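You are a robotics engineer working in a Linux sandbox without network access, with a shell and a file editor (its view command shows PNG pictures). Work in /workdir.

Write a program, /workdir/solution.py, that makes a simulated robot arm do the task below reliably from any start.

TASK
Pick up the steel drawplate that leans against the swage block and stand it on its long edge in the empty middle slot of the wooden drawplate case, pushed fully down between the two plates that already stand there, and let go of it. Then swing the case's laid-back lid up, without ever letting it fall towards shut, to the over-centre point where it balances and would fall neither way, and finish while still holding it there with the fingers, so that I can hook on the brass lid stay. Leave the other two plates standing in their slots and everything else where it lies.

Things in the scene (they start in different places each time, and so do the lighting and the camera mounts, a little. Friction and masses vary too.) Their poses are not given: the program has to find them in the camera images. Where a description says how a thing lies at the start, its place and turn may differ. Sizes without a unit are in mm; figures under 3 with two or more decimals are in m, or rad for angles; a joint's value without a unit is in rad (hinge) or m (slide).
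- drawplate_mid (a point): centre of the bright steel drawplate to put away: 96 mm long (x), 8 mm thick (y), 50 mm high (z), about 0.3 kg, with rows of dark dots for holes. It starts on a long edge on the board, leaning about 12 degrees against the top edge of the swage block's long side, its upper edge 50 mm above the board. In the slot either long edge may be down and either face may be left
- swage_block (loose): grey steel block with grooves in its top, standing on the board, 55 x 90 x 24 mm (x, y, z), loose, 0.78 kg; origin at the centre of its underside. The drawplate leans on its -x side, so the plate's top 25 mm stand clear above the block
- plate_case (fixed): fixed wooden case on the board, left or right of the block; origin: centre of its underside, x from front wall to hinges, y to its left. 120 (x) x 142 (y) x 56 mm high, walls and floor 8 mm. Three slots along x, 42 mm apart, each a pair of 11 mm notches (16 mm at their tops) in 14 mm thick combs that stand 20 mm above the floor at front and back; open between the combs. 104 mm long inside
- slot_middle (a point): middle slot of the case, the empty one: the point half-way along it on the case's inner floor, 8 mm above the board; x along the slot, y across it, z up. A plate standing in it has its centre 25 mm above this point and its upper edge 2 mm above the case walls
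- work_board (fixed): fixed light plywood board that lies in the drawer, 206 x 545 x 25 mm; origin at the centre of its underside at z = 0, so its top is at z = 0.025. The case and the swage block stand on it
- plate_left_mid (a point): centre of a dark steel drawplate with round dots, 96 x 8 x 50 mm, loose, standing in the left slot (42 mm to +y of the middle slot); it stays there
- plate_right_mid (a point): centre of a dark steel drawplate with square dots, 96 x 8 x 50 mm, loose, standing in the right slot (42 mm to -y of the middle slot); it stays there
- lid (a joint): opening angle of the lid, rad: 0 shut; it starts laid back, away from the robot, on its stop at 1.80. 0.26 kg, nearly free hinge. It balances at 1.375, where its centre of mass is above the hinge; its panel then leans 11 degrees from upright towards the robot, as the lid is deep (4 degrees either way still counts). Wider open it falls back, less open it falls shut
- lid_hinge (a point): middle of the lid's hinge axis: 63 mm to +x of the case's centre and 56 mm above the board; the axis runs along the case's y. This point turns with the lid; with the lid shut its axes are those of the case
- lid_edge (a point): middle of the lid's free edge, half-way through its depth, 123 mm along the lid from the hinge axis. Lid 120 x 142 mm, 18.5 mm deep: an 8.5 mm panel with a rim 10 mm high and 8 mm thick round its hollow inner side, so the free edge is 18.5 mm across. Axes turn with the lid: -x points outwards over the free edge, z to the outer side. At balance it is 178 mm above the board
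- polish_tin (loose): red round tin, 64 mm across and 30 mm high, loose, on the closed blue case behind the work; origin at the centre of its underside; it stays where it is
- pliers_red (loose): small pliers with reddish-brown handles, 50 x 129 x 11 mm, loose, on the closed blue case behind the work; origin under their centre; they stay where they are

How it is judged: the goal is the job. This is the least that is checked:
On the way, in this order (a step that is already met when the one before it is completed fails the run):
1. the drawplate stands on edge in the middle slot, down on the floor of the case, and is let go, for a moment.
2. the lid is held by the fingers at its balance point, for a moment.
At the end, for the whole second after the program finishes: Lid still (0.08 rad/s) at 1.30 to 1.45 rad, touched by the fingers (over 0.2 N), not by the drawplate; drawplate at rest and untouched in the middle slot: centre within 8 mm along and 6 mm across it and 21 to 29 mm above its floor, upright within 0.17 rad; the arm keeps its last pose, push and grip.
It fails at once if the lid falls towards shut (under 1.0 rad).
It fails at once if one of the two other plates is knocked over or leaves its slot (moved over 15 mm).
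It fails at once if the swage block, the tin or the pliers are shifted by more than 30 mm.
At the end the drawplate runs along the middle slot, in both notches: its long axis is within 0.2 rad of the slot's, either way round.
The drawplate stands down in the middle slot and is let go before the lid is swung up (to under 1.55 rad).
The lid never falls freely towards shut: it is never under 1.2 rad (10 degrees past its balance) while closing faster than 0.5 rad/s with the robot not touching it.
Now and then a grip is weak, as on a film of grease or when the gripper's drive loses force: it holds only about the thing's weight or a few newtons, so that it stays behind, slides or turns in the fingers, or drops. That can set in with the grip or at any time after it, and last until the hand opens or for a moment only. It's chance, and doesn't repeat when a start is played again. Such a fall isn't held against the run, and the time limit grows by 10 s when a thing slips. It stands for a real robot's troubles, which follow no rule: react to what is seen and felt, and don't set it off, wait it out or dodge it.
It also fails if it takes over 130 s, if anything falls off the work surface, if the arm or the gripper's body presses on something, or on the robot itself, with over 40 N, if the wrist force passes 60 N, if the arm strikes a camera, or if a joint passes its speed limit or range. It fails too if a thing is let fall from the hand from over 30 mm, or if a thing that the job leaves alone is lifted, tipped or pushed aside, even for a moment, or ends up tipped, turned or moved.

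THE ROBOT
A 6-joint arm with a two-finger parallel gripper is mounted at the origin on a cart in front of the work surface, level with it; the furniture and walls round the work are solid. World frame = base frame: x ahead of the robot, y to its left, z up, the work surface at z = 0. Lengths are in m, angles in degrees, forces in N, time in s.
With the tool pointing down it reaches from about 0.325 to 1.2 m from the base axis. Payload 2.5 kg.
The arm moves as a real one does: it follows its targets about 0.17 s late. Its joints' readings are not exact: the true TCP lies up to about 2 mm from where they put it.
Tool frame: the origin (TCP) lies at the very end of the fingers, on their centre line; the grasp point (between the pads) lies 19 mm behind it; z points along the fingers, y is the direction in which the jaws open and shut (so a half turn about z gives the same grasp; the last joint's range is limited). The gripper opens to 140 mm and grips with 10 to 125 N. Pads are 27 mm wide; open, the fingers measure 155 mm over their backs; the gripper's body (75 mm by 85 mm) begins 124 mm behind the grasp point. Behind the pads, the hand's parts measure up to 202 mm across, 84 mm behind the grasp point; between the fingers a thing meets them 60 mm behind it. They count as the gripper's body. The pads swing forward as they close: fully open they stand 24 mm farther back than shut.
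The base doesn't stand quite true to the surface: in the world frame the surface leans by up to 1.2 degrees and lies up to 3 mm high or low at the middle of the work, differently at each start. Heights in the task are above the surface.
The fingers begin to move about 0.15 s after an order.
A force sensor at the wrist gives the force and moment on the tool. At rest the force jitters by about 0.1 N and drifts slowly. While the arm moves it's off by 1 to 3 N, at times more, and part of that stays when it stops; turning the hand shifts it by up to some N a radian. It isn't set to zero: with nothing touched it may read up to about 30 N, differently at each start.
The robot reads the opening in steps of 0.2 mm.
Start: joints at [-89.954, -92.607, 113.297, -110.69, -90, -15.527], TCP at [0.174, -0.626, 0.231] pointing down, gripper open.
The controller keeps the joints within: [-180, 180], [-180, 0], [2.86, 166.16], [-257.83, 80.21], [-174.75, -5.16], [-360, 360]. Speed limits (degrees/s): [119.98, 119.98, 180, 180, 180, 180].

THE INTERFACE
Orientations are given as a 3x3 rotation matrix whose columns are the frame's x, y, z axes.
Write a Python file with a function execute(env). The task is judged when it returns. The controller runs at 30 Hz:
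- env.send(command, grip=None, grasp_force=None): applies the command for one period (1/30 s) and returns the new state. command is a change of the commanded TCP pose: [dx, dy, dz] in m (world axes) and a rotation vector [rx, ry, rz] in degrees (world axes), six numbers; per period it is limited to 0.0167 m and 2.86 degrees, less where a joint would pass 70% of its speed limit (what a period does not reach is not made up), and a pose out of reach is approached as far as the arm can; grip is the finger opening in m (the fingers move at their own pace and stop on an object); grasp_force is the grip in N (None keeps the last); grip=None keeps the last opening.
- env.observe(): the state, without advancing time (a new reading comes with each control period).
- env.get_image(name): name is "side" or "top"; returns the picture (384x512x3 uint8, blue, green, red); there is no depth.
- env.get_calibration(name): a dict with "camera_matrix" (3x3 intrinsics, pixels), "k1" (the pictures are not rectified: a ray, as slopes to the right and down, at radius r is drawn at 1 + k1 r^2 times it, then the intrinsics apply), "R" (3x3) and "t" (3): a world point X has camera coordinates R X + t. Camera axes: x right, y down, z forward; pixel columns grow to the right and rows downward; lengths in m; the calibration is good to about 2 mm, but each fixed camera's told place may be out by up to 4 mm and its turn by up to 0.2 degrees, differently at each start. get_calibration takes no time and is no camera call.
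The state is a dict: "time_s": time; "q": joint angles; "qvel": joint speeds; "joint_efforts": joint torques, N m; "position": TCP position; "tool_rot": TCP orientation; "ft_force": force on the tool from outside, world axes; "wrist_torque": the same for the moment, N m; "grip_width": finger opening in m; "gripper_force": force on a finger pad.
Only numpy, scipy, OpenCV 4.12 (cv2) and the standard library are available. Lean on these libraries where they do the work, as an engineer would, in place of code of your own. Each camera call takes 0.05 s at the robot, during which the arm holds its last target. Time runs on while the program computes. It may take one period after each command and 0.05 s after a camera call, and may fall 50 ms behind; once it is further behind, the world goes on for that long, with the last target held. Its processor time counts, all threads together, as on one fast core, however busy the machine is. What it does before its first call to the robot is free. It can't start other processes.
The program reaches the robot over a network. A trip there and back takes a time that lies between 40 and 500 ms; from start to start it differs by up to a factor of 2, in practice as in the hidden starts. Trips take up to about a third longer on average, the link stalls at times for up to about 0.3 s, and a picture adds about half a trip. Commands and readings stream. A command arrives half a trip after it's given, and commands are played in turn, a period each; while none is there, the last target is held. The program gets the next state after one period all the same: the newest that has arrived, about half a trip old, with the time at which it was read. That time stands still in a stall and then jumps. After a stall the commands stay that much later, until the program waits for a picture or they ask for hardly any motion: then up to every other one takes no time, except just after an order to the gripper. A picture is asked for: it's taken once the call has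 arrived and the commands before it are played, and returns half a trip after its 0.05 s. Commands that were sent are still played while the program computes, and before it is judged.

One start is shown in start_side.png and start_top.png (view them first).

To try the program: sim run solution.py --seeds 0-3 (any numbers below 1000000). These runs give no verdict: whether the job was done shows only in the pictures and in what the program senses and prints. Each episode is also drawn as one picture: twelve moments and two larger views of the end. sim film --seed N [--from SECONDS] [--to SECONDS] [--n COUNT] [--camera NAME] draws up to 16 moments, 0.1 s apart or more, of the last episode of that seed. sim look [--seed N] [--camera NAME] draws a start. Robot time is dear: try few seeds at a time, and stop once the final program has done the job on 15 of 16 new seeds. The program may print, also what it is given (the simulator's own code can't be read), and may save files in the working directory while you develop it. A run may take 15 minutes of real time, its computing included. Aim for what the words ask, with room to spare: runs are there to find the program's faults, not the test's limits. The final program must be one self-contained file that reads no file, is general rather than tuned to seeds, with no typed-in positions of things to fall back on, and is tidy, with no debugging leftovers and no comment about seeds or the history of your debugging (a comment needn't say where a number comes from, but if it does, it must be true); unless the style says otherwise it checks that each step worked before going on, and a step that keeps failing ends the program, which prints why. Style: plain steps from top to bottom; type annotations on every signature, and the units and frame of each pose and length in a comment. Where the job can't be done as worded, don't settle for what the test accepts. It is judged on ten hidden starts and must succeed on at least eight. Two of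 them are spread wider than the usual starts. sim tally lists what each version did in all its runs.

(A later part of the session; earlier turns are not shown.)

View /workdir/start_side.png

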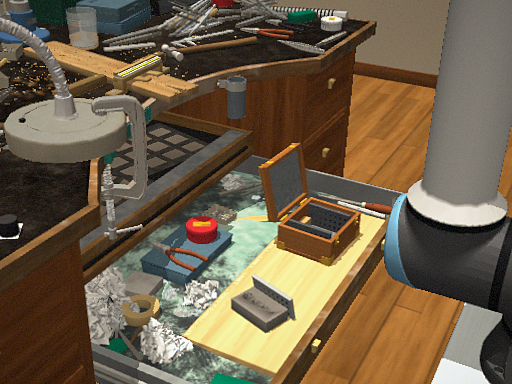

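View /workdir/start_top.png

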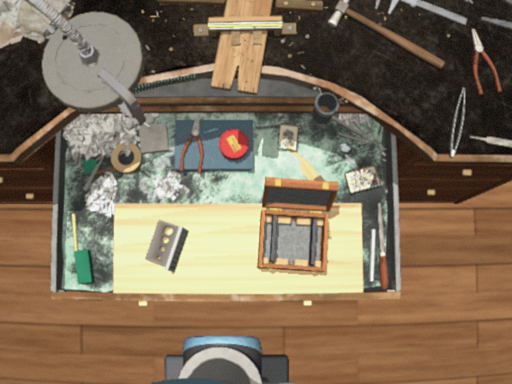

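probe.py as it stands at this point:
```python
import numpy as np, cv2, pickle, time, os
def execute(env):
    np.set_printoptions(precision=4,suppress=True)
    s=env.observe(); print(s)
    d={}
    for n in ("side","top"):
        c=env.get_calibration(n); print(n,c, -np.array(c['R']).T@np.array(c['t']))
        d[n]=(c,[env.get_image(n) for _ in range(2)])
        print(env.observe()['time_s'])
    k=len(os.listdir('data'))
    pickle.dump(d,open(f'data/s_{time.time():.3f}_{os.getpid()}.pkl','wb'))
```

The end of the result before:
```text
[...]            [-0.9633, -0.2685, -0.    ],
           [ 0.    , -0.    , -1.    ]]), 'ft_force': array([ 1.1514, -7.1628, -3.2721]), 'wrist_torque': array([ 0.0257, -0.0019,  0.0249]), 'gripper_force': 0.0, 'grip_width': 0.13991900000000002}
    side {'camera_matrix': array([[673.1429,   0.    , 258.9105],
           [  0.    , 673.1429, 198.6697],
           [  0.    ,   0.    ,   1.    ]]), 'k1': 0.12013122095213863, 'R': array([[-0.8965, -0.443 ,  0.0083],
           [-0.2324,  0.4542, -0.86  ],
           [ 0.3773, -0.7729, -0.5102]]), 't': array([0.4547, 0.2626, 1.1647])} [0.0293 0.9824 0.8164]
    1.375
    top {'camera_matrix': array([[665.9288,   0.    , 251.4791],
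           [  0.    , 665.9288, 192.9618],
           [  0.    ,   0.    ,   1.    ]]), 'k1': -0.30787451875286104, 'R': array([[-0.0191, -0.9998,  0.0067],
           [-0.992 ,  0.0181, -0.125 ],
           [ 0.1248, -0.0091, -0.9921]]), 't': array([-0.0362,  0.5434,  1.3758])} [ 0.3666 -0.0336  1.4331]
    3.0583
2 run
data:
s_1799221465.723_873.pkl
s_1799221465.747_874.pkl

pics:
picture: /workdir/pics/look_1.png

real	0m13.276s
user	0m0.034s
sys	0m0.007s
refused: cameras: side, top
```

```bash
cd /workdir; ls -la pics; for s in 3 4 5 6 7 8; do sim look --seed $s --camera top;  done; sim look --seed 3 --camera side; python3 -c "
import cv2,glob
for f in sorted(glob.glob('pics/*')): print(f,cv2.imread(f).shape)"
```

View /workdir/pics/look_1.png

```text
total 392
drwxr-xr-x 2 agent agent   4096 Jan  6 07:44 .
drwxr-xr-x 4 agent agent   4096 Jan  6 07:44 ..
-rw-r--r-- 1 agent agent 393150 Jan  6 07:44 look_1.png
picture: /workdir/pics/look_3.png
picture: /workdir/pics/look_4.png
picture: /workdir/pics/look_5.png
picture: /workdir/pics/look_6.png
picture: /workdir/pics/look_7.png
picture: /workdir/pics/look_8.png
picture: /workdir/pics/look_9.png
pics/look_1.png (384, 512, 3)
pics/look_3.png (384, 512, 3)
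pics/look_4.png (384, 512, 3)
pics/look_5.png (384, 512, 3)
pics/look_6.png (384, 512, 3)
pics/look_7.png (384, 512, 3)
pics/look_8.png (384, 512, 3)
pics/look_9.png (384, 512, 3)
```

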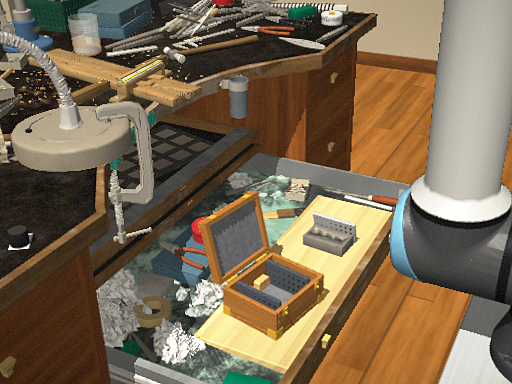

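```bash
cd /workdir; rm data/*; cat > probe.py <<'E'
import numpy as np, cv2, pickle, time, os
def execute(env):
    d={}
    for n in ("side","top"):
        c=env.get_calibration(n)
        d[n]=(c,[env.get_image(n) for _ in range(1)])
    f=f'data/s_{time.time():.3f}_{os.getpid()}.pkl'
    pickle.dump(d,open(f,'wb')); print(f, env.observe()['time_s'])
E
sim run probe.py --seeds 0-19 > out.txt; python3 - <<'E'
import re,os
t=open('out.txt').read()
for m in re.finditer(r'seed (\d+):.*?(data/s_\S+) (\S+)',t,re.S):
    os.rename(m[2],f'data/d{int(m[1]):03d}.pkl'); print(m[1],m[3])
import pickle,cv2,numpy as np,glob
fs=sorted(glob.glob('data/d*.pkl'))
T=[];S=[]
for f in fs:
    d=pickle.load(open(f,'rb'))
    T.append(d['top'][1][0][140:320,80:400]); S.append(d['side'][1][0][120:384,140:420])
cv2.imwrite('t.png',np.vstack([np.hstack(T[i:i+4]) for i in range(0,20,4)]))
cv2.imwrite('s.png',np.vstack([np.hstack(S[i:i+5]) for i in range(0,20,5)]))
E
```

View /workdir/t.png

View /workdir/s.png

```text
0 1.425
1 1.375
2 1.4167
3 1.0833
4 1.425
5 1.25
6 1.3917
7 1.075
8 1.275
9 1.3583
10 1.375
11 1.225
12 1.2417
13 1.425
14 1.3333
15 1.1
16 1.1333
17 1.3833
18 1.3833
19 1.425
```

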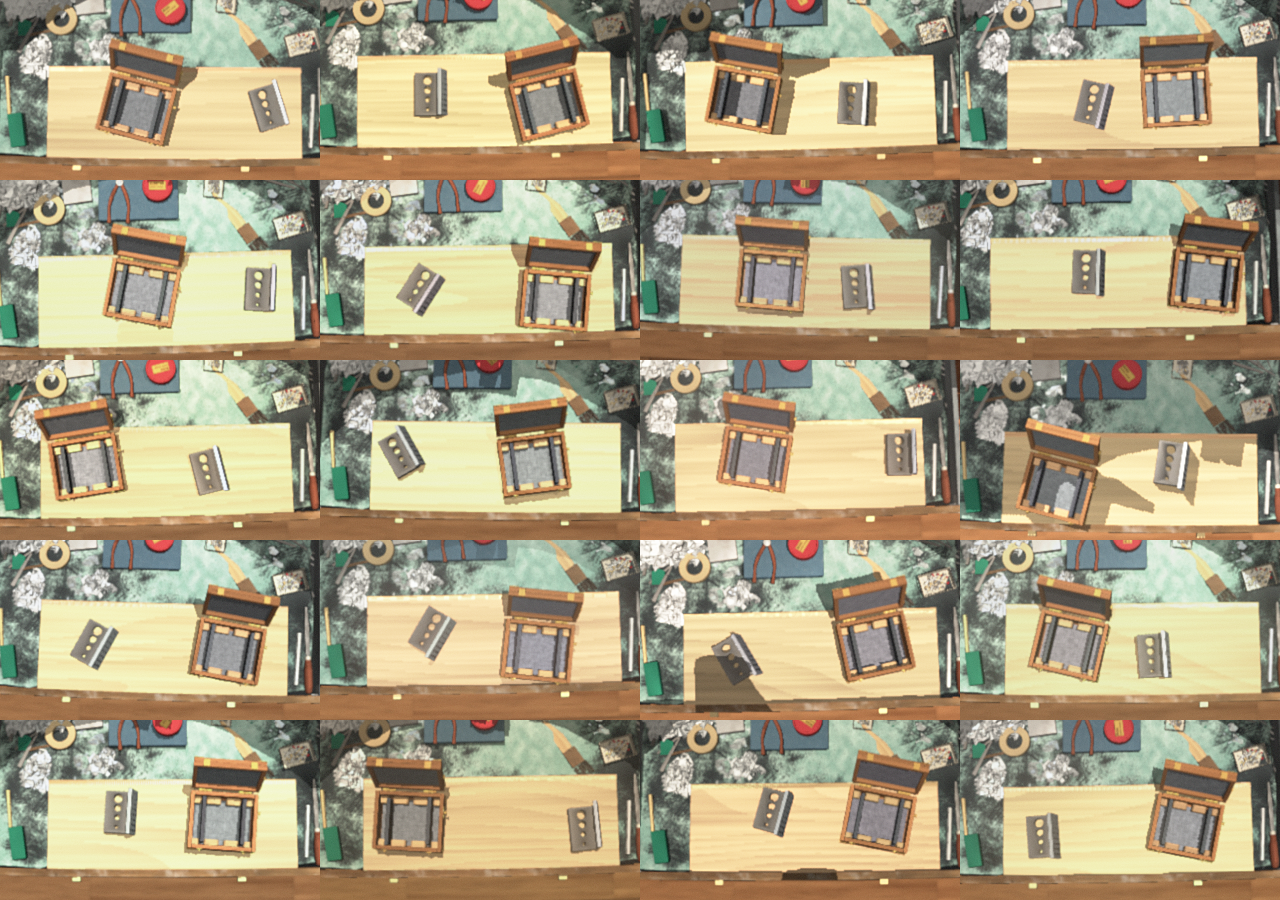

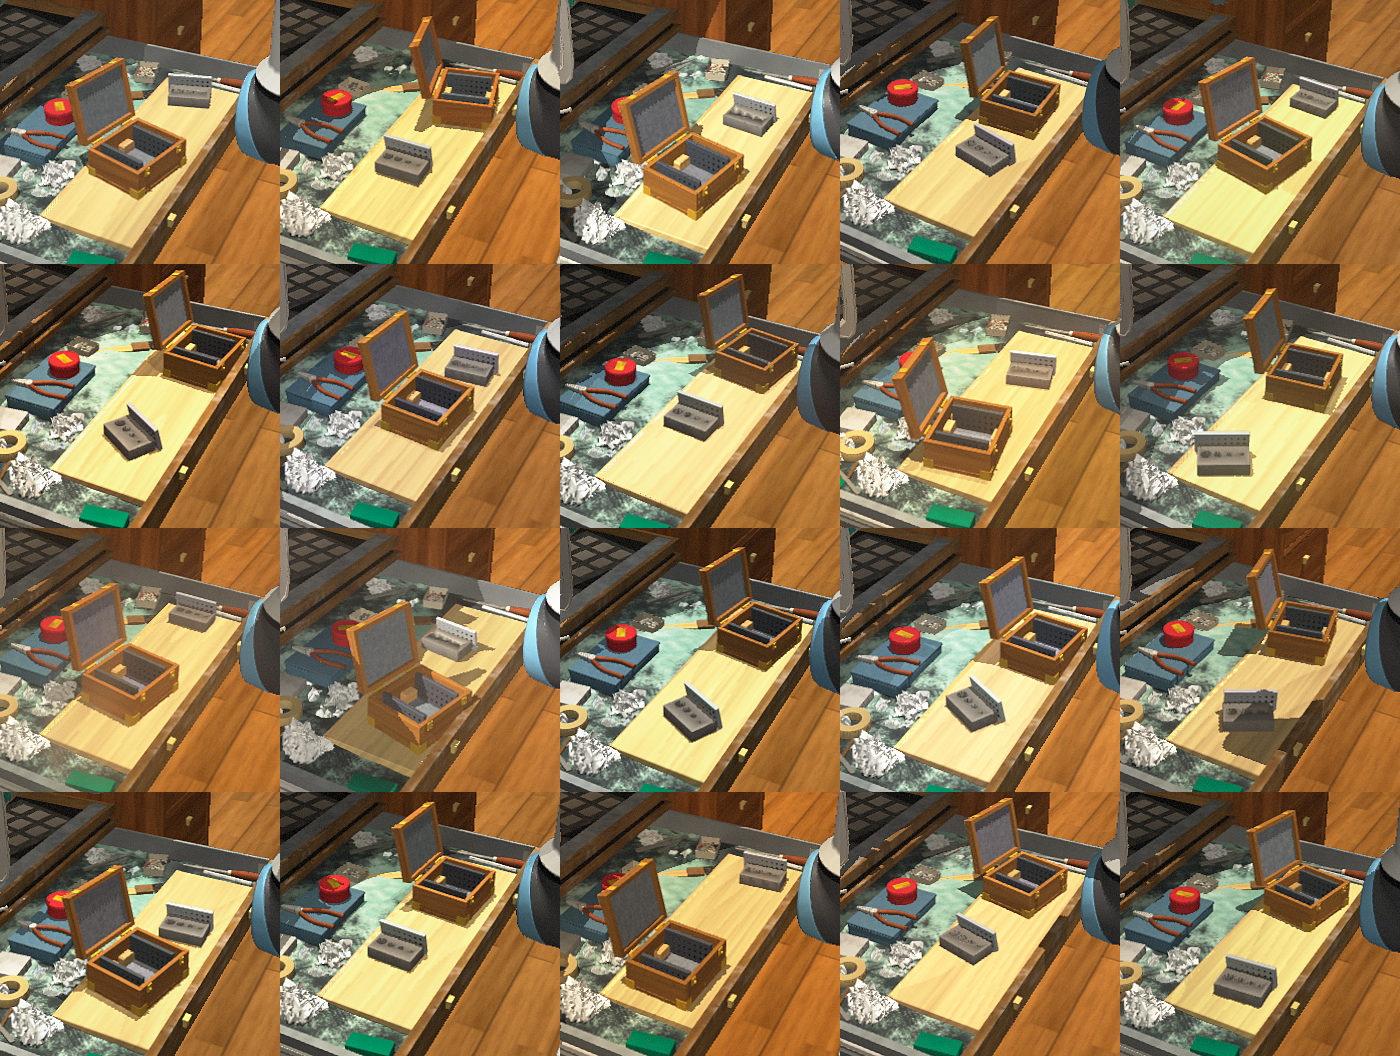

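```bash
cd /workdir; cat > z.py <<'E'
import pickle,cv2,numpy as np
def L(i): return pickle.load(open(f'data/d{i:03d}.pkl','rb'))
d=L(2);e=L(1)
up=lambda im,x,y,w,h:cv2.resize(im[y:y+h,x:x+w],None,fx=6,fy=6,interpolation=cv2.INTER_CUBIC)
cv2.imwrite('t.png',np.vstack([np.hstack([up(d['top'][1][0],130,165,200,120),up(e['top'][1][0],160,185,60,120)]),
 np.hstack([up(d['side'][1][0],180,185,180,160),up(e['side'][1][0],220,220,80,160)])]))
E
python3 z.py
```

View /workdir/t.png

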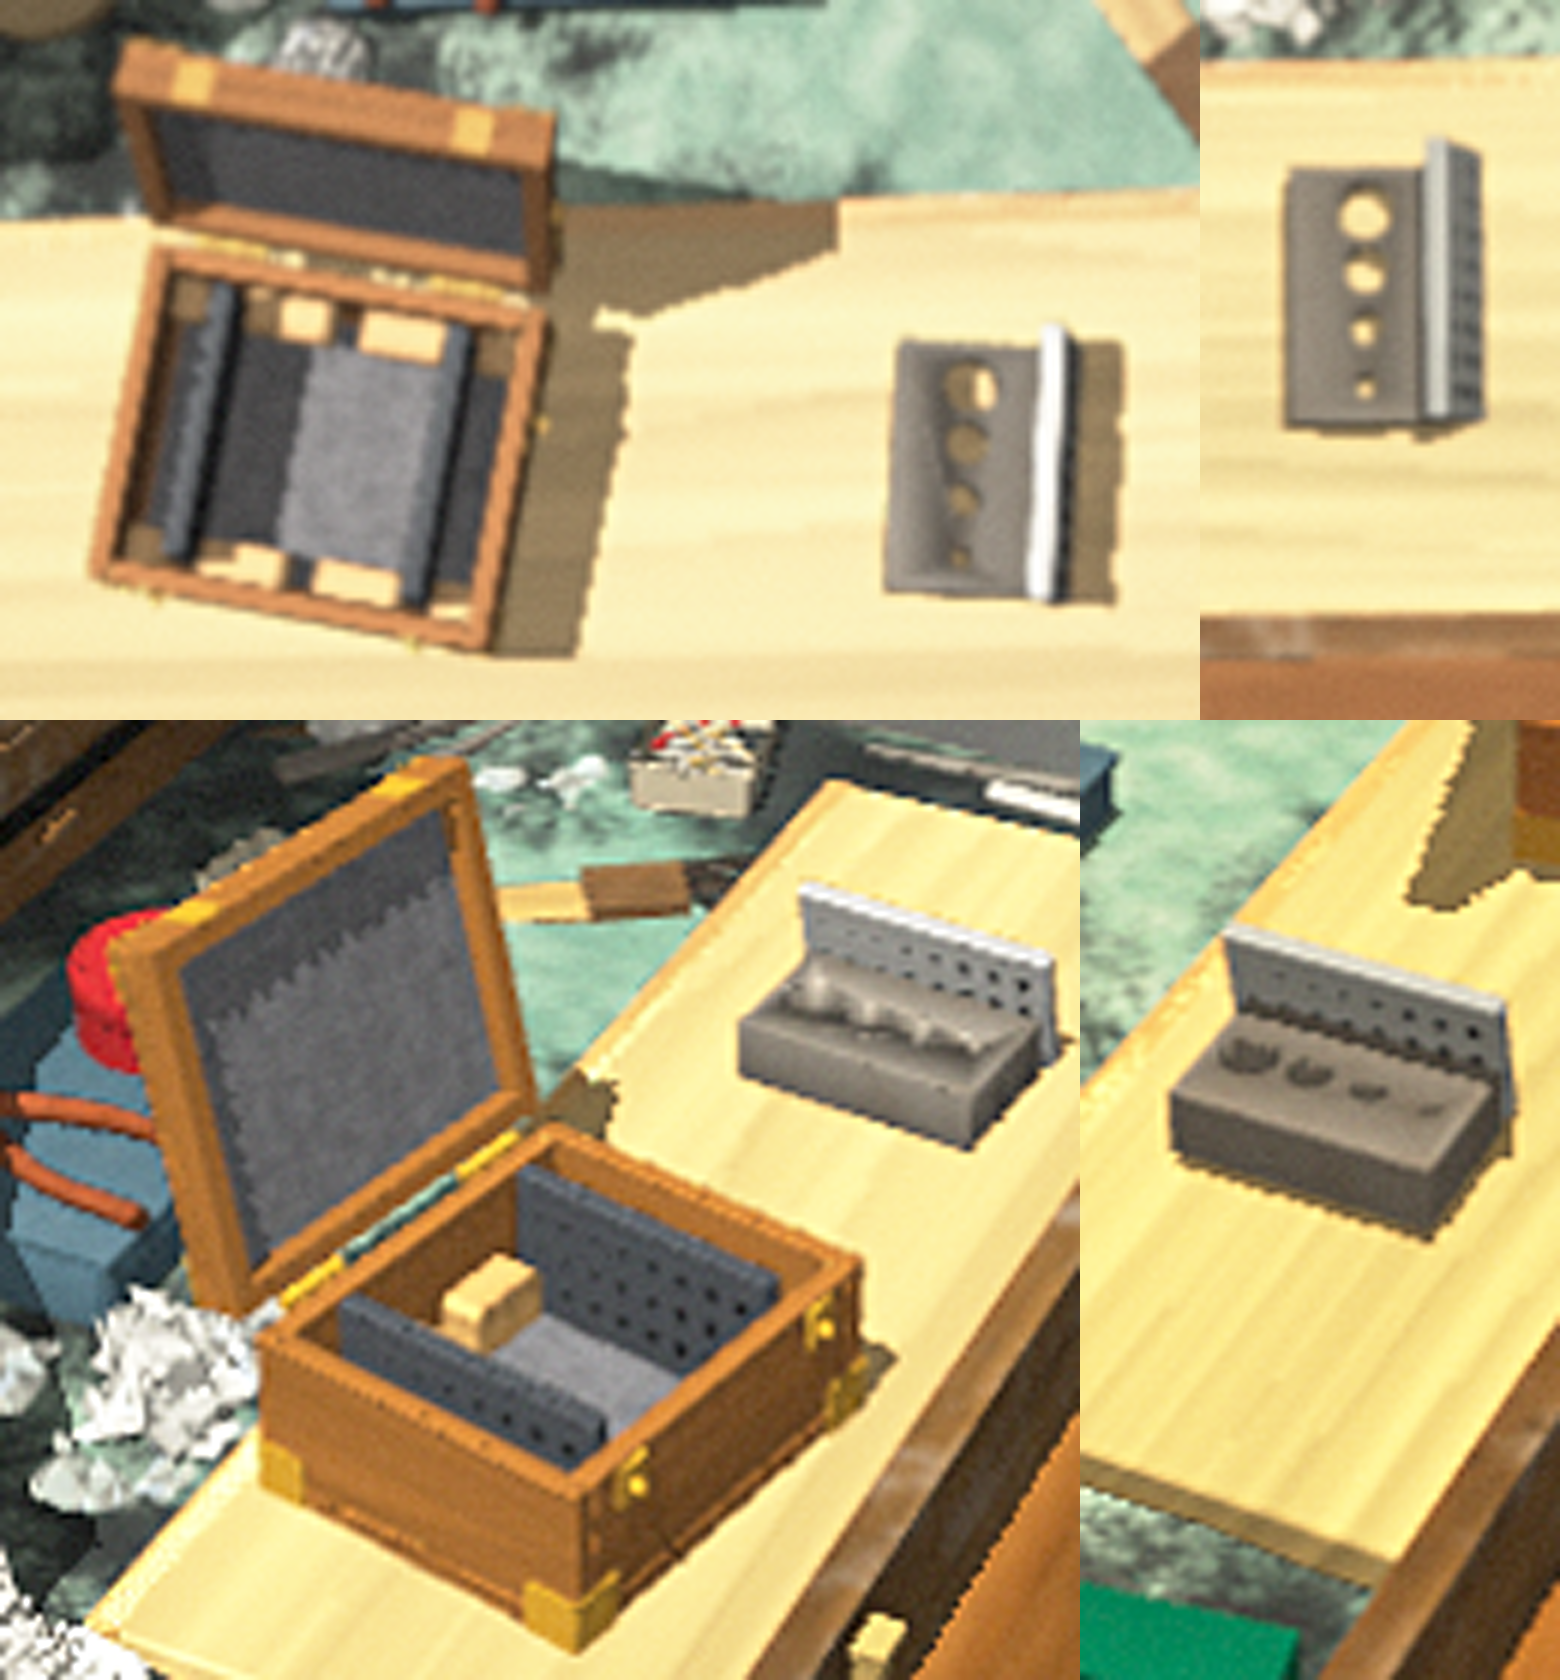

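```bash
cd /workdir; cat > z.py <<'E'
import pickle,cv2,numpy as np
def L(i): return pickle.load(open(f'data/d{i:03d}.pkl','rb'))
d=L(1)
up=lambda im:cv2.resize(im,None,fx=3,fy=3,interpolation=cv2.INTER_CUBIC)
cv2.imwrite('t.png',up(d['top'][1][0]));cv2.imwrite('s.png',up(d['side'][1][0]))
E
python3 z.py
```

View /workdir/t.png

View /workdir/s.png

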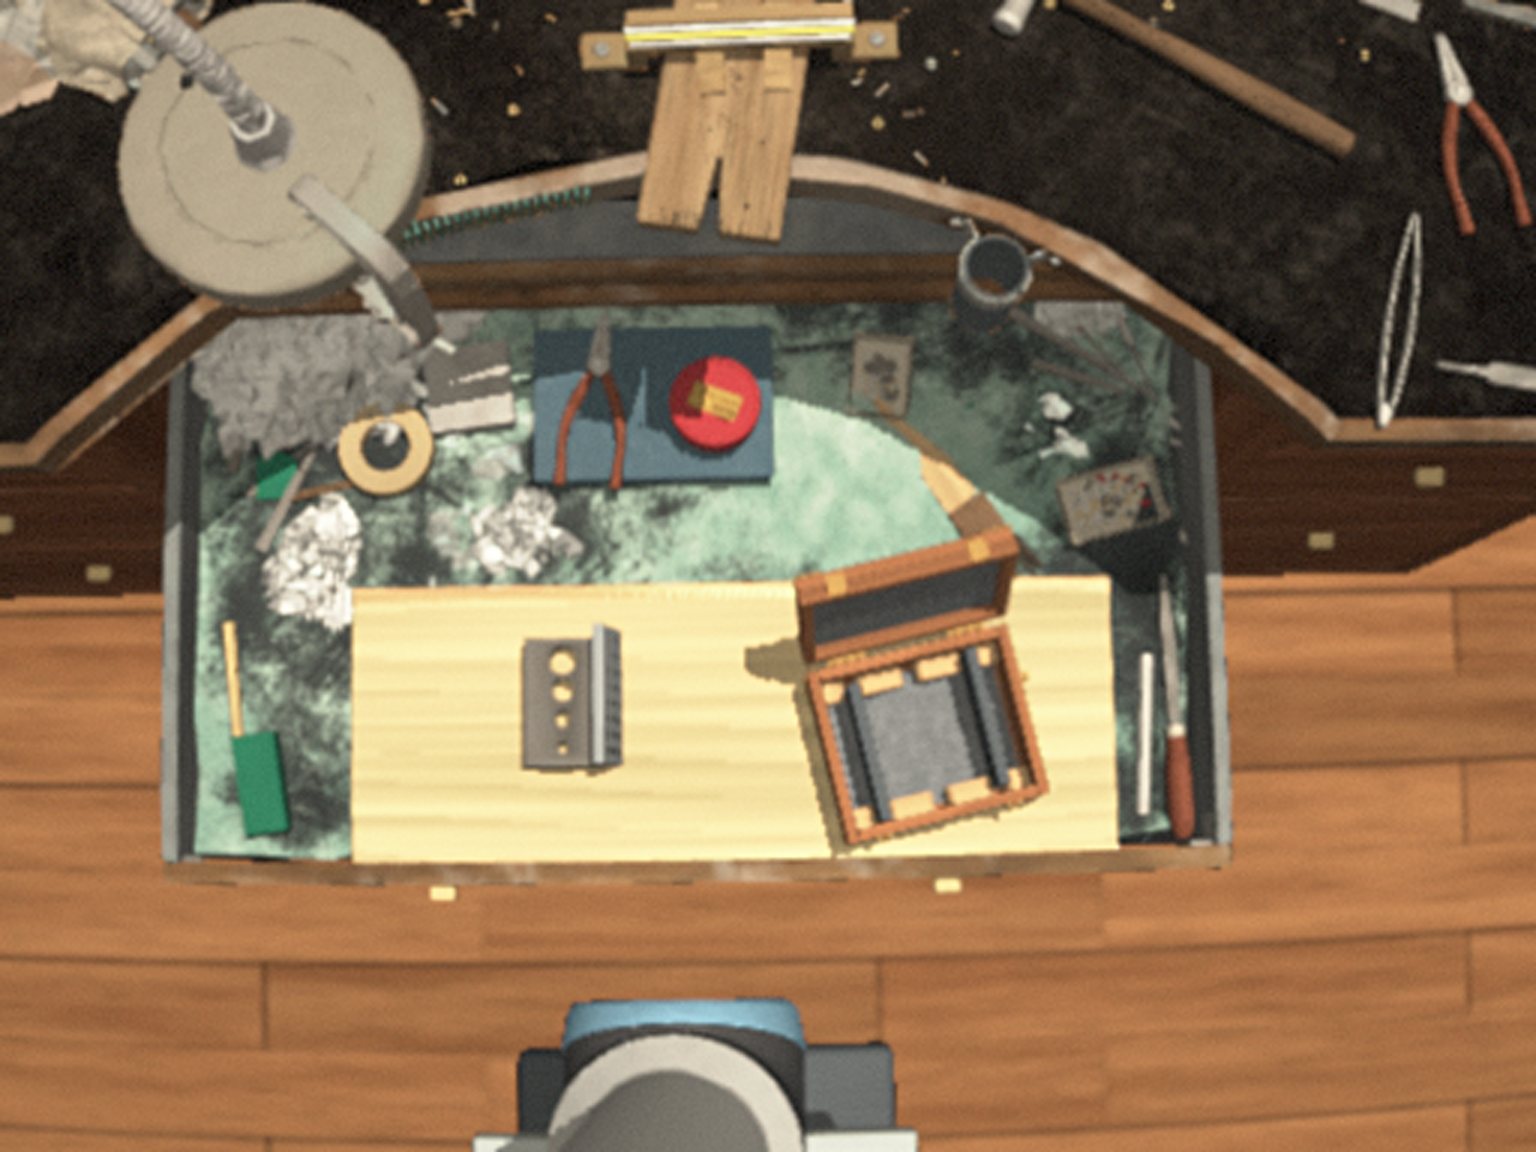

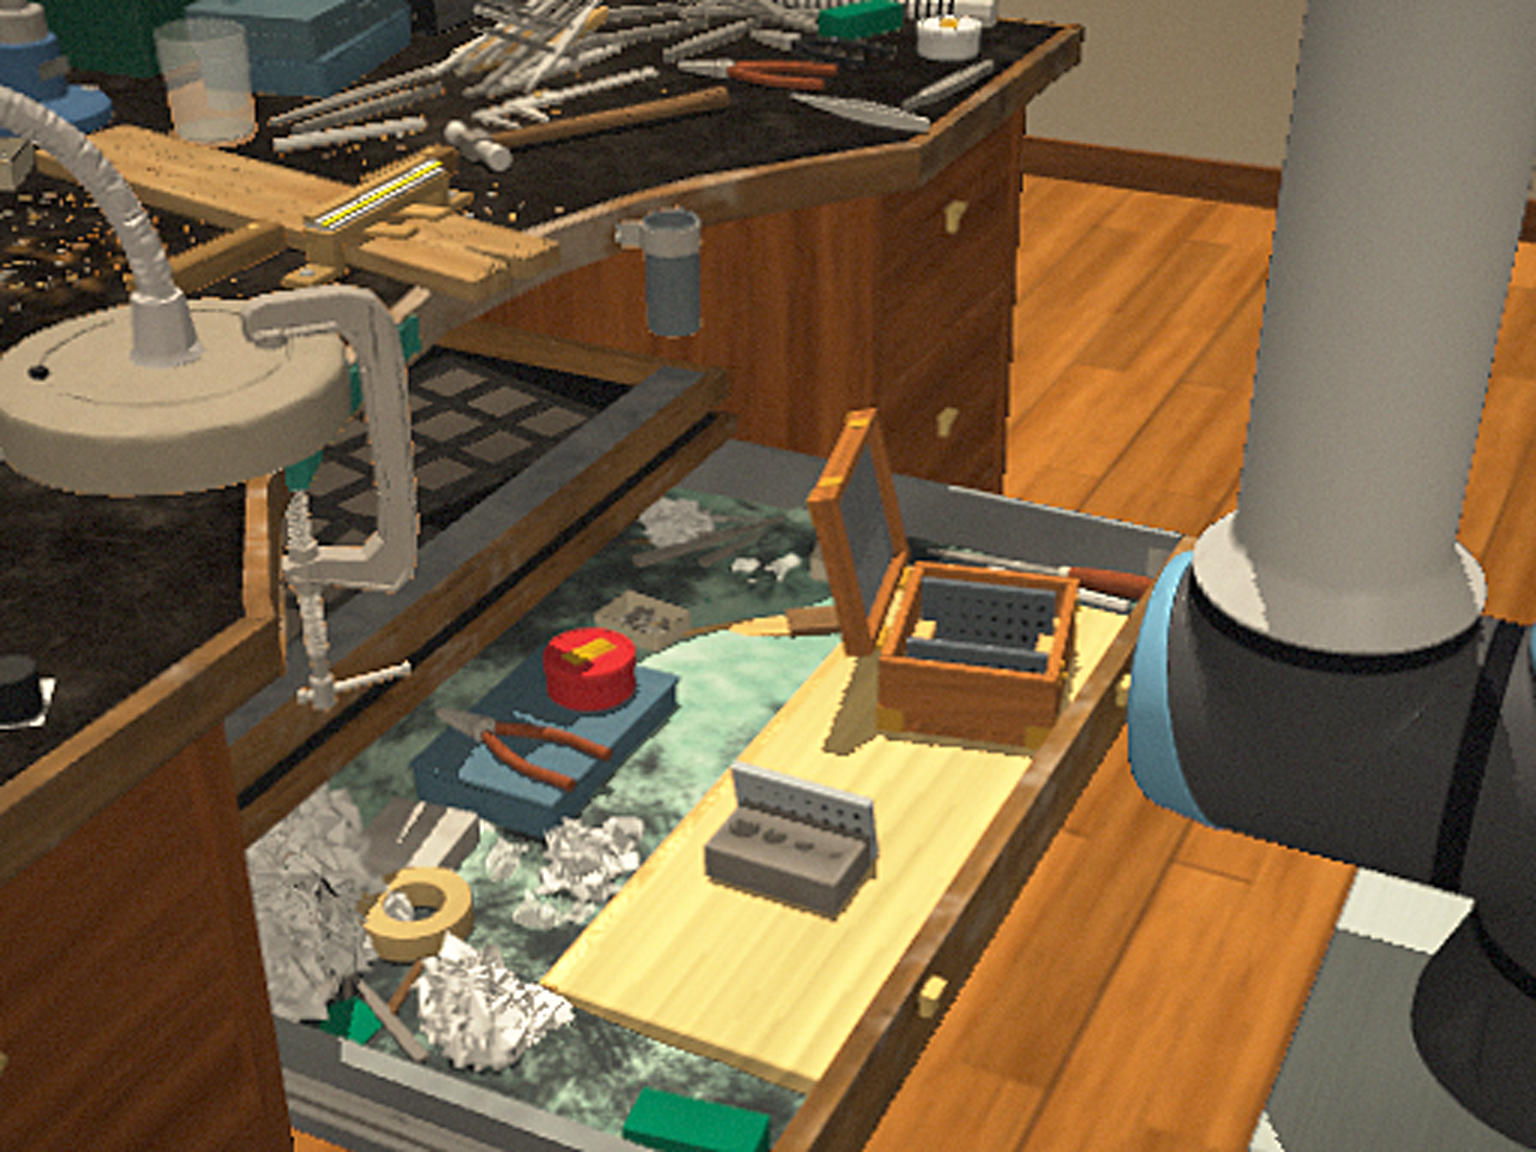

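```bash
cd /workdir; cat > z.py <<'E'
import pickle,cv2,numpy as np
np.set_printoptions(precision=3,suppress=True)
d=pickle.load(open(f'data/d001.pkl','rb'))
def ray(n,p):
    c=d[n][0]; u=cv2.undistortPoints(np.array([[(np.array(p)+.5)/3-.5]]),c['camera_matrix'],np.array([c['k1'],0,0,0]))[0,0]
    r=c['R'].T@np.r_[u,1]; return -c['R'].T@c['t'], r/np.linalg.norm(r)
def tri(a,b):
    A=0;B=0
    for o,r in (ray('top',a),ray('side',b)):
        M=np.eye(3)-np.outer(r,r);A=A+M;B=B+M@o
    return np.linalg.solve(A,B)
for n,a,b in [('board bl',(353,590),(542,982)),('pin',(780,238),(556,243)),('pinL',(640,218),(475,285)),('cup',(995,265),(672,218)),('wingR',(1330,438),(918,148)),('wingL',(45,465),(275,622)),('clamp',(425,300),(385,310)),('drawer fr',(1230,855),(1190,540)),('case fl',(850,843),(1062,682)),('case fr',(1048,790),(1080,578)),('lid',(1015,535),(872,410))]:
    print(n,tri(a,b))
for p in [(353,860),(1118,848),(1110,577)]:
    o,r=ray('top',p);print(o+r*(0.025-o[2])/r[2])
E
python3 z.py
```

```text
board bl [0.54  0.241 0.03 ]
pin [ 0.698 -0.061  0.348]
pinL [0.71  0.017 0.345]
cup [ 0.685 -0.186  0.327]
wingR [ 0.581 -0.376  0.336]
wingL [0.582 0.371 0.331]
clamp [0.668 0.141 0.379]
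drawer fr [ 0.34  -0.372  0.067]
case fl [ 0.354 -0.107  0.088]
case fr [ 0.387 -0.242  0.089]
lid [ 0.543 -0.209  0.202]
[0.348 0.243 0.025]
[ 0.347 -0.3    0.025]
[ 0.541 -0.301  0.025]
```

```bash
cd /workdir; cat > probe2.py <<'E'
import numpy as np, cv2, pickle, time, os
from scipy.spatial.transform import Rotation as Rot
np.set_printoptions(precision=4,suppress=True,linewidth=150)
def execute(env):
    s=env.observe(); P=s['position'].copy(); R=s['tool_rot'].copy(); log=[]
    def send(c,g=None,f=None):
        s=env.send(c,g,f); log.append((P.copy(),s)); return s
    def move(p,r,T,g=None):
        nonlocal P,R
        n=int(T*30); u=np.linspace(0,1,n+1); w=np.diff(u*u*(3-2*u))
        dp=np.array(p)-P; dr=Rot.from_matrix(r@R.T).as_rotvec(degrees=True)
        for k in w: P=P+dp*k; send(np.r_[dp*k,dr*k],g)
        R=r
        for _ in range(20): s=send(np.zeros(6))
        print(s['time_s'],s['position']-P,s['q'],s['ft_force'],s['grip_width'])
    D=np.diag([1.,-1,-1]); out=[]
    def snap():
        out.append((env.observe(),{n:env.get_image(n) for n in('side','top')}))
    rx=lambda a:Rot.from_euler('x',a,degrees=True).as_matrix()
    rz=lambda a:Rot.from_euler('z',a,degrees=True).as_matrix()
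    move([.44,-.0,.25],D,3,0.0); snap()
    move([.44,.02,.2],rx(40)@D,1.5); snap()
    move([.44,.02,.2],rx(40)@D,1.5,0.05); snap()
    move([.44,.02,.2],rx(40)@rz(90)@D,2); snap()
    move([.44,.02,.2],rx(40)@rz(90)@D,1,0.); snap()
    move([.44,.0,.1],D,2.5); 
    move([.44,.0,.045],D,1); snap()
    f0=env.observe()['ft_force']
    for i in range(250):
        P=P+[0,0,-.00015]; s=send([0,0,-.00015,0,0,0])
        if s['ft_force'][2]-f0[2]>4: break
    for _ in range(30): send(np.zeros(6))
    for p,s in log[-60:]: print(round(s['time_s'],3),p[2].round(5),s['position'],s['ft_force']-f0)
    move([.44,.0,.1],D,1)
    pickle.dump((out,log,{n:env.get_calibration(n) for n in('side','top')}),open('data/p2.pkl','wb'))
E
sim run probe2.py --seeds 1; python3 - <<'E'
import pickle,cv2,numpy as np
o,_,_=pickle.load(open('data/p2.pkl','rb'))
up=lambda im:cv2.resize(im,None,fx=2,fy=2,interpolation=cv2.INTER_CUBIC)
cv2.imwrite('t.png',np.vstack([np.hstack([up(i['top'][150:330,170:420]) for s,i in o[k:k+3]]) for k in (0,3)]+[np.hstack([up(i['side'][70:300,170:420]) for s,i in o[k:k+3]]) for k in (0,3)]))
E
```

View /workdir/t.png

```text
seed 1: stopped at 32.15 s: the force at the wrist passed 60 N (32.15 s)
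  peaks (forces smoothed over 0.04 s; joint_speed as a share of its limit): {'wrist_N': 61.37, 'joint_speed': 0.42}
  printed:
    3.4083 [-0.0009 -0.0023 -0.    ] [ -23.6474 -116.7076  128.6574 -101.9494  -89.9983  -23.3816] [ 2.1253 -5.2833 -3.0989] 0.0
    7.2583 [-0.0001 -0.0003  0.0004] [ -46.3747 -106.1471  129.8732  -82.8838  -63.9918  -53.6567] [ 1.5421 -6.726  -3.6147] 0.0
    11.0833 [-0.  0. -0.] [ -46.5682 -105.9068  129.8806  -82.6154  -63.773   -54.0494] [ 1.5125 -6.241  -2.9191] 0.049922
    15.4333 [-0.  0.  0.] [ -46.5667 -105.9083  129.8795  -82.6133  -63.774  -143.2356] [-0.2748 -5.8621 -2.2298] 0.049922
    18.7667 [-0. -0.  0.] [ -46.5703 -105.9102  129.8792  -82.6154  -63.7735 -144.0497] [-0.1537 -5.5876 -2.6223] 0.0
    23.65 [-0.      0.0002  0.0004] [ -23.4596 -109.4011  140.9165 -121.5762  -89.7931  -23.8852] [ 1.2999 -5.3856 -3.2428] 0.0
    25.3167 [-0.0001  0.      0.0012] [ -23.2946 -104.3913  144.54   -130.1388  -89.9998  -23.2945] [ 1.8386 -5.4912 -3.2082] 0.0
seed 1 drawn, picture: /workdir/pics/film_23_1.png
1 run
Traceback (most recent call last):
  File "<stdin>", line 2, in <module>
FileNotFoundError: [Errno 2] No such file or directory: 'data/p2.pkl'
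```

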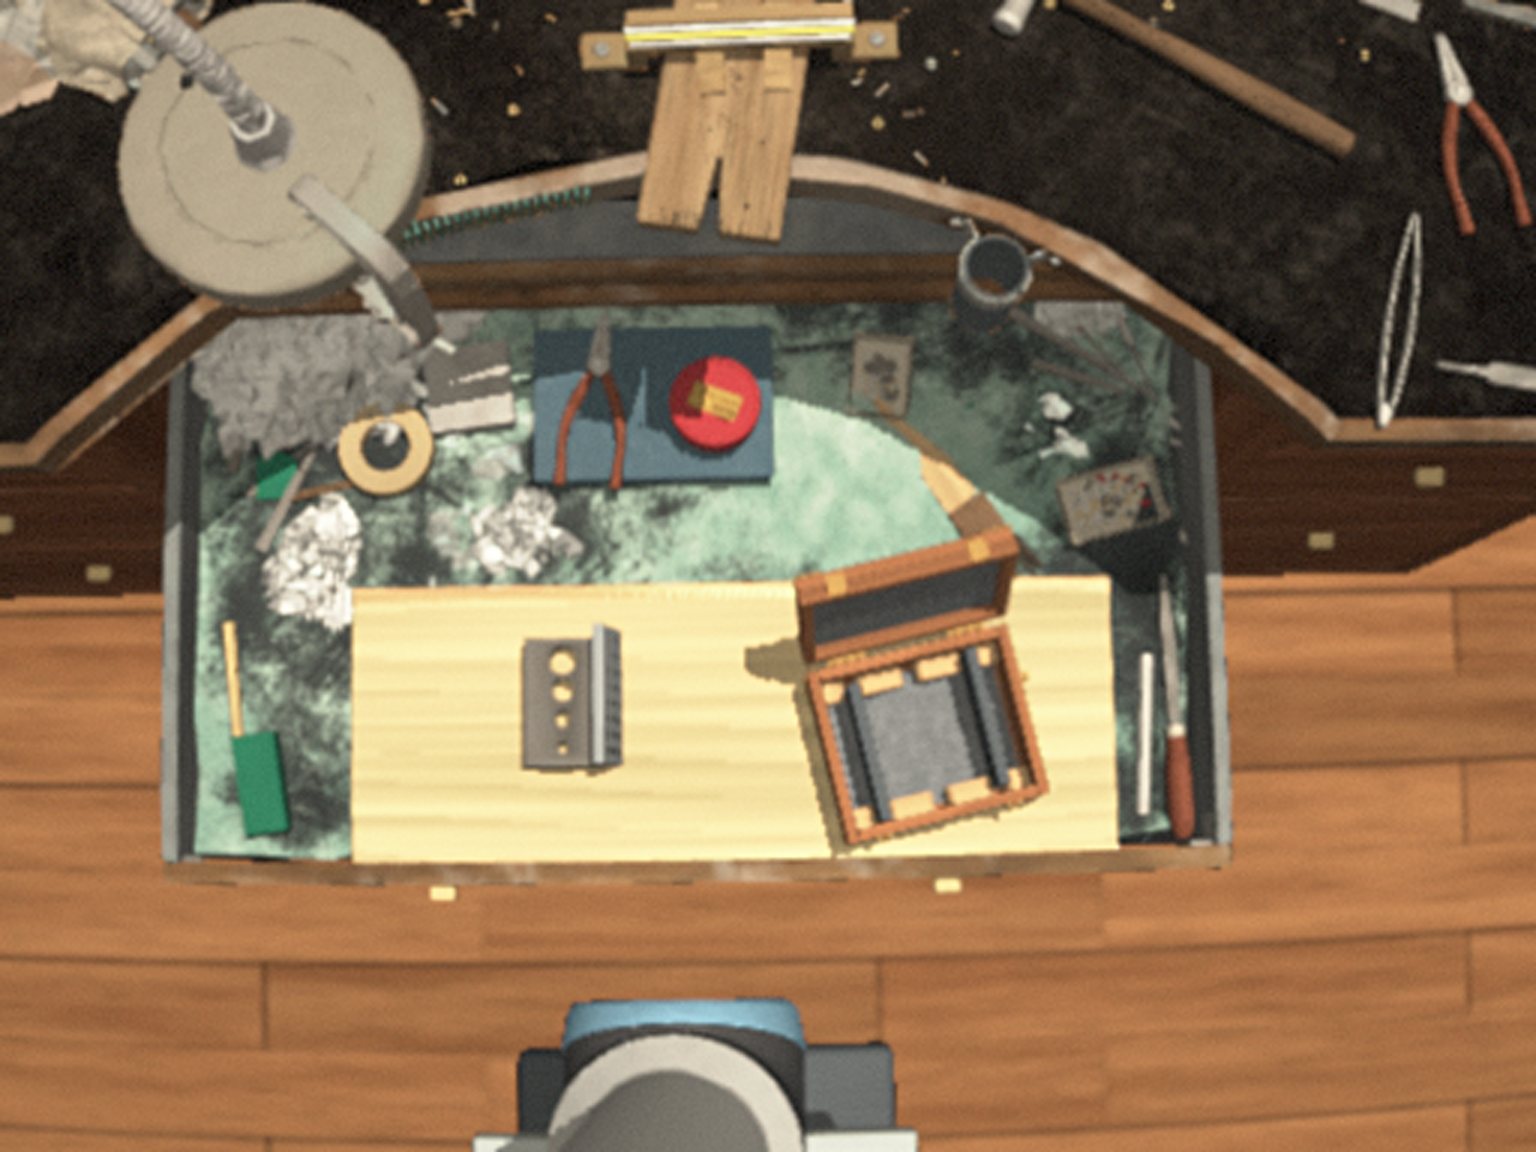

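```bash
cd /workdir; python3 - <<'E'
t=open('probe2.py').read()
t=t.replace("move([.44,.0,.045],D,1); snap()","move([.44,.0,.036],D,1); snap()\n    pickle.dump((out,log,{n:env.get_calibration(n) for n in('side','top')}),open('data/p2.pkl','wb'))")
t=t.replace("range(250)","range(500)").replace("-.00015","-.00004").replace("f0[2]>4","f0[2]>3").replace("log[-60:]","log[-44:]")
open('probe2.py','w').write(t)
E
sim run probe2.py --seeds 1; python3 - <<'E'
import pickle,cv2,numpy as np
o,_,_=pickle.load(open('data/p2.pkl','rb'))
up=lambda im:cv2.resize(im,None,fx=2,fy=2,interpolation=cv2.INTER_CUBIC)
cv2.imwrite('t.png',np.vstack([np.hstack([up(i['top'][150:330,170:420]) for s,i in o[k:k+3]]) for k in (0,3)]+[np.hstack([up(i['side'][70:300,170:420]) for s,i in o[k:k+3]]) for k in (0,3)]))
E
```

View /workdir/t.png

```text
seed 1: ran (40.5 s)
  peaks (forces smoothed over 0.04 s; joint_speed as a share of its limit): {'wrist_N': 44.98, 'joint_speed': 0.42}
  printed:
    3.4083 [-0.0009 -0.0023 -0.    ] [ -23.6474 -116.7076  128.6574 -101.9494  -89.9983  -23.3816] [ 2.1253 -5.2833 -3.0989] 0.0
    7.2583 [-0.0001 -0.0003  0.0004] [ -46.3747 -106.1471  129.8732  -82.8838  -63.9918  -53.6567] [ 1.5421 -6.726  -3.6147] 0.0
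    11.0833 [-0.  0. -0.] [ -46.5682 -105.9068  129.8806  -82.6154  -63.773   -54.0494] [ 1.5125 -6.241  -2.9191] 0.049922
    15.4333 [-0.  0.  0.] [ -46.5667 -105.9083  129.8795  -82.6133  -63.774  -143.2356] [-0.2748 -5.8621 -2.2298] 0.049922
    18.7667 [-0. -0.  0.] [ -46.5703 -105.9102  129.8792  -82.6154  -63.7735 -144.0497] [-0.1537 -5.5876 -2.6223] 0.0
    23.65 [-0.      0.0002  0.0004] [ -23.4596 -109.4011  140.9165 -121.5762  -89.7931  -23.8852] [ 1.2999 -5.3856 -3.2428] 0.0
    25.3167 [-0.0001  0.      0.0013] [ -23.2949 -103.456   145.0936 -131.6257  -89.9999  -23.2944] [ 1.8282 -5.4964 -3.2439] 0.0
    35.583 0.02564 [ 0.44   -0.      0.0265] [-0.1961 -0.1237  0.1205]
    35.617 0.0256 [0.44   0.     0.0264] [-0.1464 -0.0839  0.146 ]
    35.658 0.02556 [ 0.44   -0.      0.0264] [-0.2267 -0.0966  0.0908]
    35.692 0.02552 [0.44   0.     0.0263] [-0.1427 -0.0971  0.2218]
    35.725 0.02548 [0.44   0.     0.0263] [-0.2113 -0.128   0.0933]
    35.758 0.02544 [0.44   0.     0.0263] [-0.1343 -0.0982  0.0959]
    35.783 0.0254 [0.44   0.     0.0262] [-0.1513 -0.2652  0.2545]
    35.825 0.02536 [0.44   0.     0.0262] [-0.1105 -0.0092  0.0968]
    35.858 0.02532 [ 0.44   -0.      0.0262] [-0.2129 -0.0491  0.1414]
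    35.883 0.02528 [0.44   0.     0.0261] [-0.0698 -0.0056  0.1193]
    35.917 0.02524 [ 0.44   -0.      0.0261] [-0.2102 -0.0524  0.2561]
    35.942 0.0252 [ 0.44   -0.      0.0261] [-0.4311  0.0778  1.1989]
    35.975 0.02516 [ 0.44  -0.     0.026] [-1.036   0.3105  2.4004]
    36.008 0.02512 [ 0.44  -0.     0.026] [-1.9563  0.4743  3.8331]
    36.042 0.02512 [ 0.44  -0.     0.026] [-2.6555  0.7873  5.4123]
    36.075 0.02512 [ 0.44  -0.     0.026] [-3.2953  0.9764  7.0556]
    36.108 0.02512 [ 0.4401 -0.      0.026 ] [-4.1801  1.1658  8.5276]
    36.158 0.02512 [ 0.44   -0.      0.0259] [-5.1974  1.6691 10.525 ]
    36.175 0.02512 [ 0.4401 -0.      0.0259] [-5.566   1.6653 11.2763]
    36.208 0.02512 [ 0.4401 -0.      0.0259] [-6.4173  1.9101 13.0676]
    36.258 0.02512 [ 0.4401 -0.0001  0.0259] [-7.9539  2.5639 16.0359]
    36.292 0.02512 [ 0.4401 -0.0001  0.0259] [-8.8594  2.8762 17.8434]
    36.325 0.02512 [ 0.4401 -0.0001  0.0259] [-9.8421  2.9818 19.6471]
    36.358 0.02512 [ 0.4401 -0.0001  0.0259] [-10.8324   3.3587  21.4481]
    36.383 0.02512 [ 0.4401 -0.0001  0.0258] [-11.559    3.5677  22.9635]
    36.417 0.02512 [ 0.4401 -0.0001  0.0258] [-12.3977   3.7915  24.6253]
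    36.442 0.02512 [ 0.4401 -0.0001  0.0258] [-13.3421   4.0792  26.0812]
    36.475 0.02512 [ 0.4401 -0.0001  0.0258] [-14.2616   4.4435  28.0044]
    36.525 0.02512 [ 0.4401 -0.0001  0.0258] [-15.6833   4.9153  30.8516]
    36.558 0.02512 [ 0.4401 -0.0001  0.0258] [-16.7936   5.3288  32.6772]
    36.592 0.02512 [ 0.4402 -0.0001  0.0258] [-17.8448   5.4895  34.5781]
    36.608 0.02512 [ 0.4401 -0.0001  0.0257] [-18.427    5.6859  35.6472]
    36.642 0.02512 [ 0.4402 -0.0001  0.0257] [-18.9515   5.9033  36.9851]
    36.675 0.02512 [ 0.4401 -0.0001  0.0258] [-19.496    6.0886  37.9868]
    36.708 0.02512 [ 0.4402 -0.0001  0.0258] [-19.8377   6.1712  38.598 ]
    36.75 0.02512 [ 0.4402 -0.0001  0.0258] [-20.1027   6.23    39.1026]
    36.775 0.02512 [ 0.4402 -0.0001  0.0258] [-20.2052   6.3343  39.2116]
    36.8 0.02512 [ 0.4402 -0.0001  0.0257] [-20.4266   6.3172  39.4124]
    36.833 0.02512 [ 0.4402 -0.0001  0.0257] [-20.437    6.3013  39.4951]
    36.883 0.02512 [ 0.4402 -0.0001  0.0258] [-20.5043   6.3205  39.6331]
    36.925 0.02512 [ 0.4402 -0.0002  0.0258] [-20.4172   6.3051  39.5845]
    36.958 0.02512 [ 0.4401 -0.0001  0.0257] [-20.4422   6.4267  39.7213]
    36.967 0.02512 [ 0.4401 -0.0001  0.0257] [-20.407    6.4285  39.6939]
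    37.0 0.02512 [ 0.4402 -0.0001  0.0257] [-20.5559   6.3058  39.6034]
    38.6917 [ 0.0002 -0.0001 -0.0015] [ -23.2921 -109.1278  140.975  -121.8712  -90.0021  -23.2931] [ 1.7924 -5.3346 -2.9083] 0.0
seed 1 drawn, picture: /workdir/pics/film_24_1.png
1 run
```

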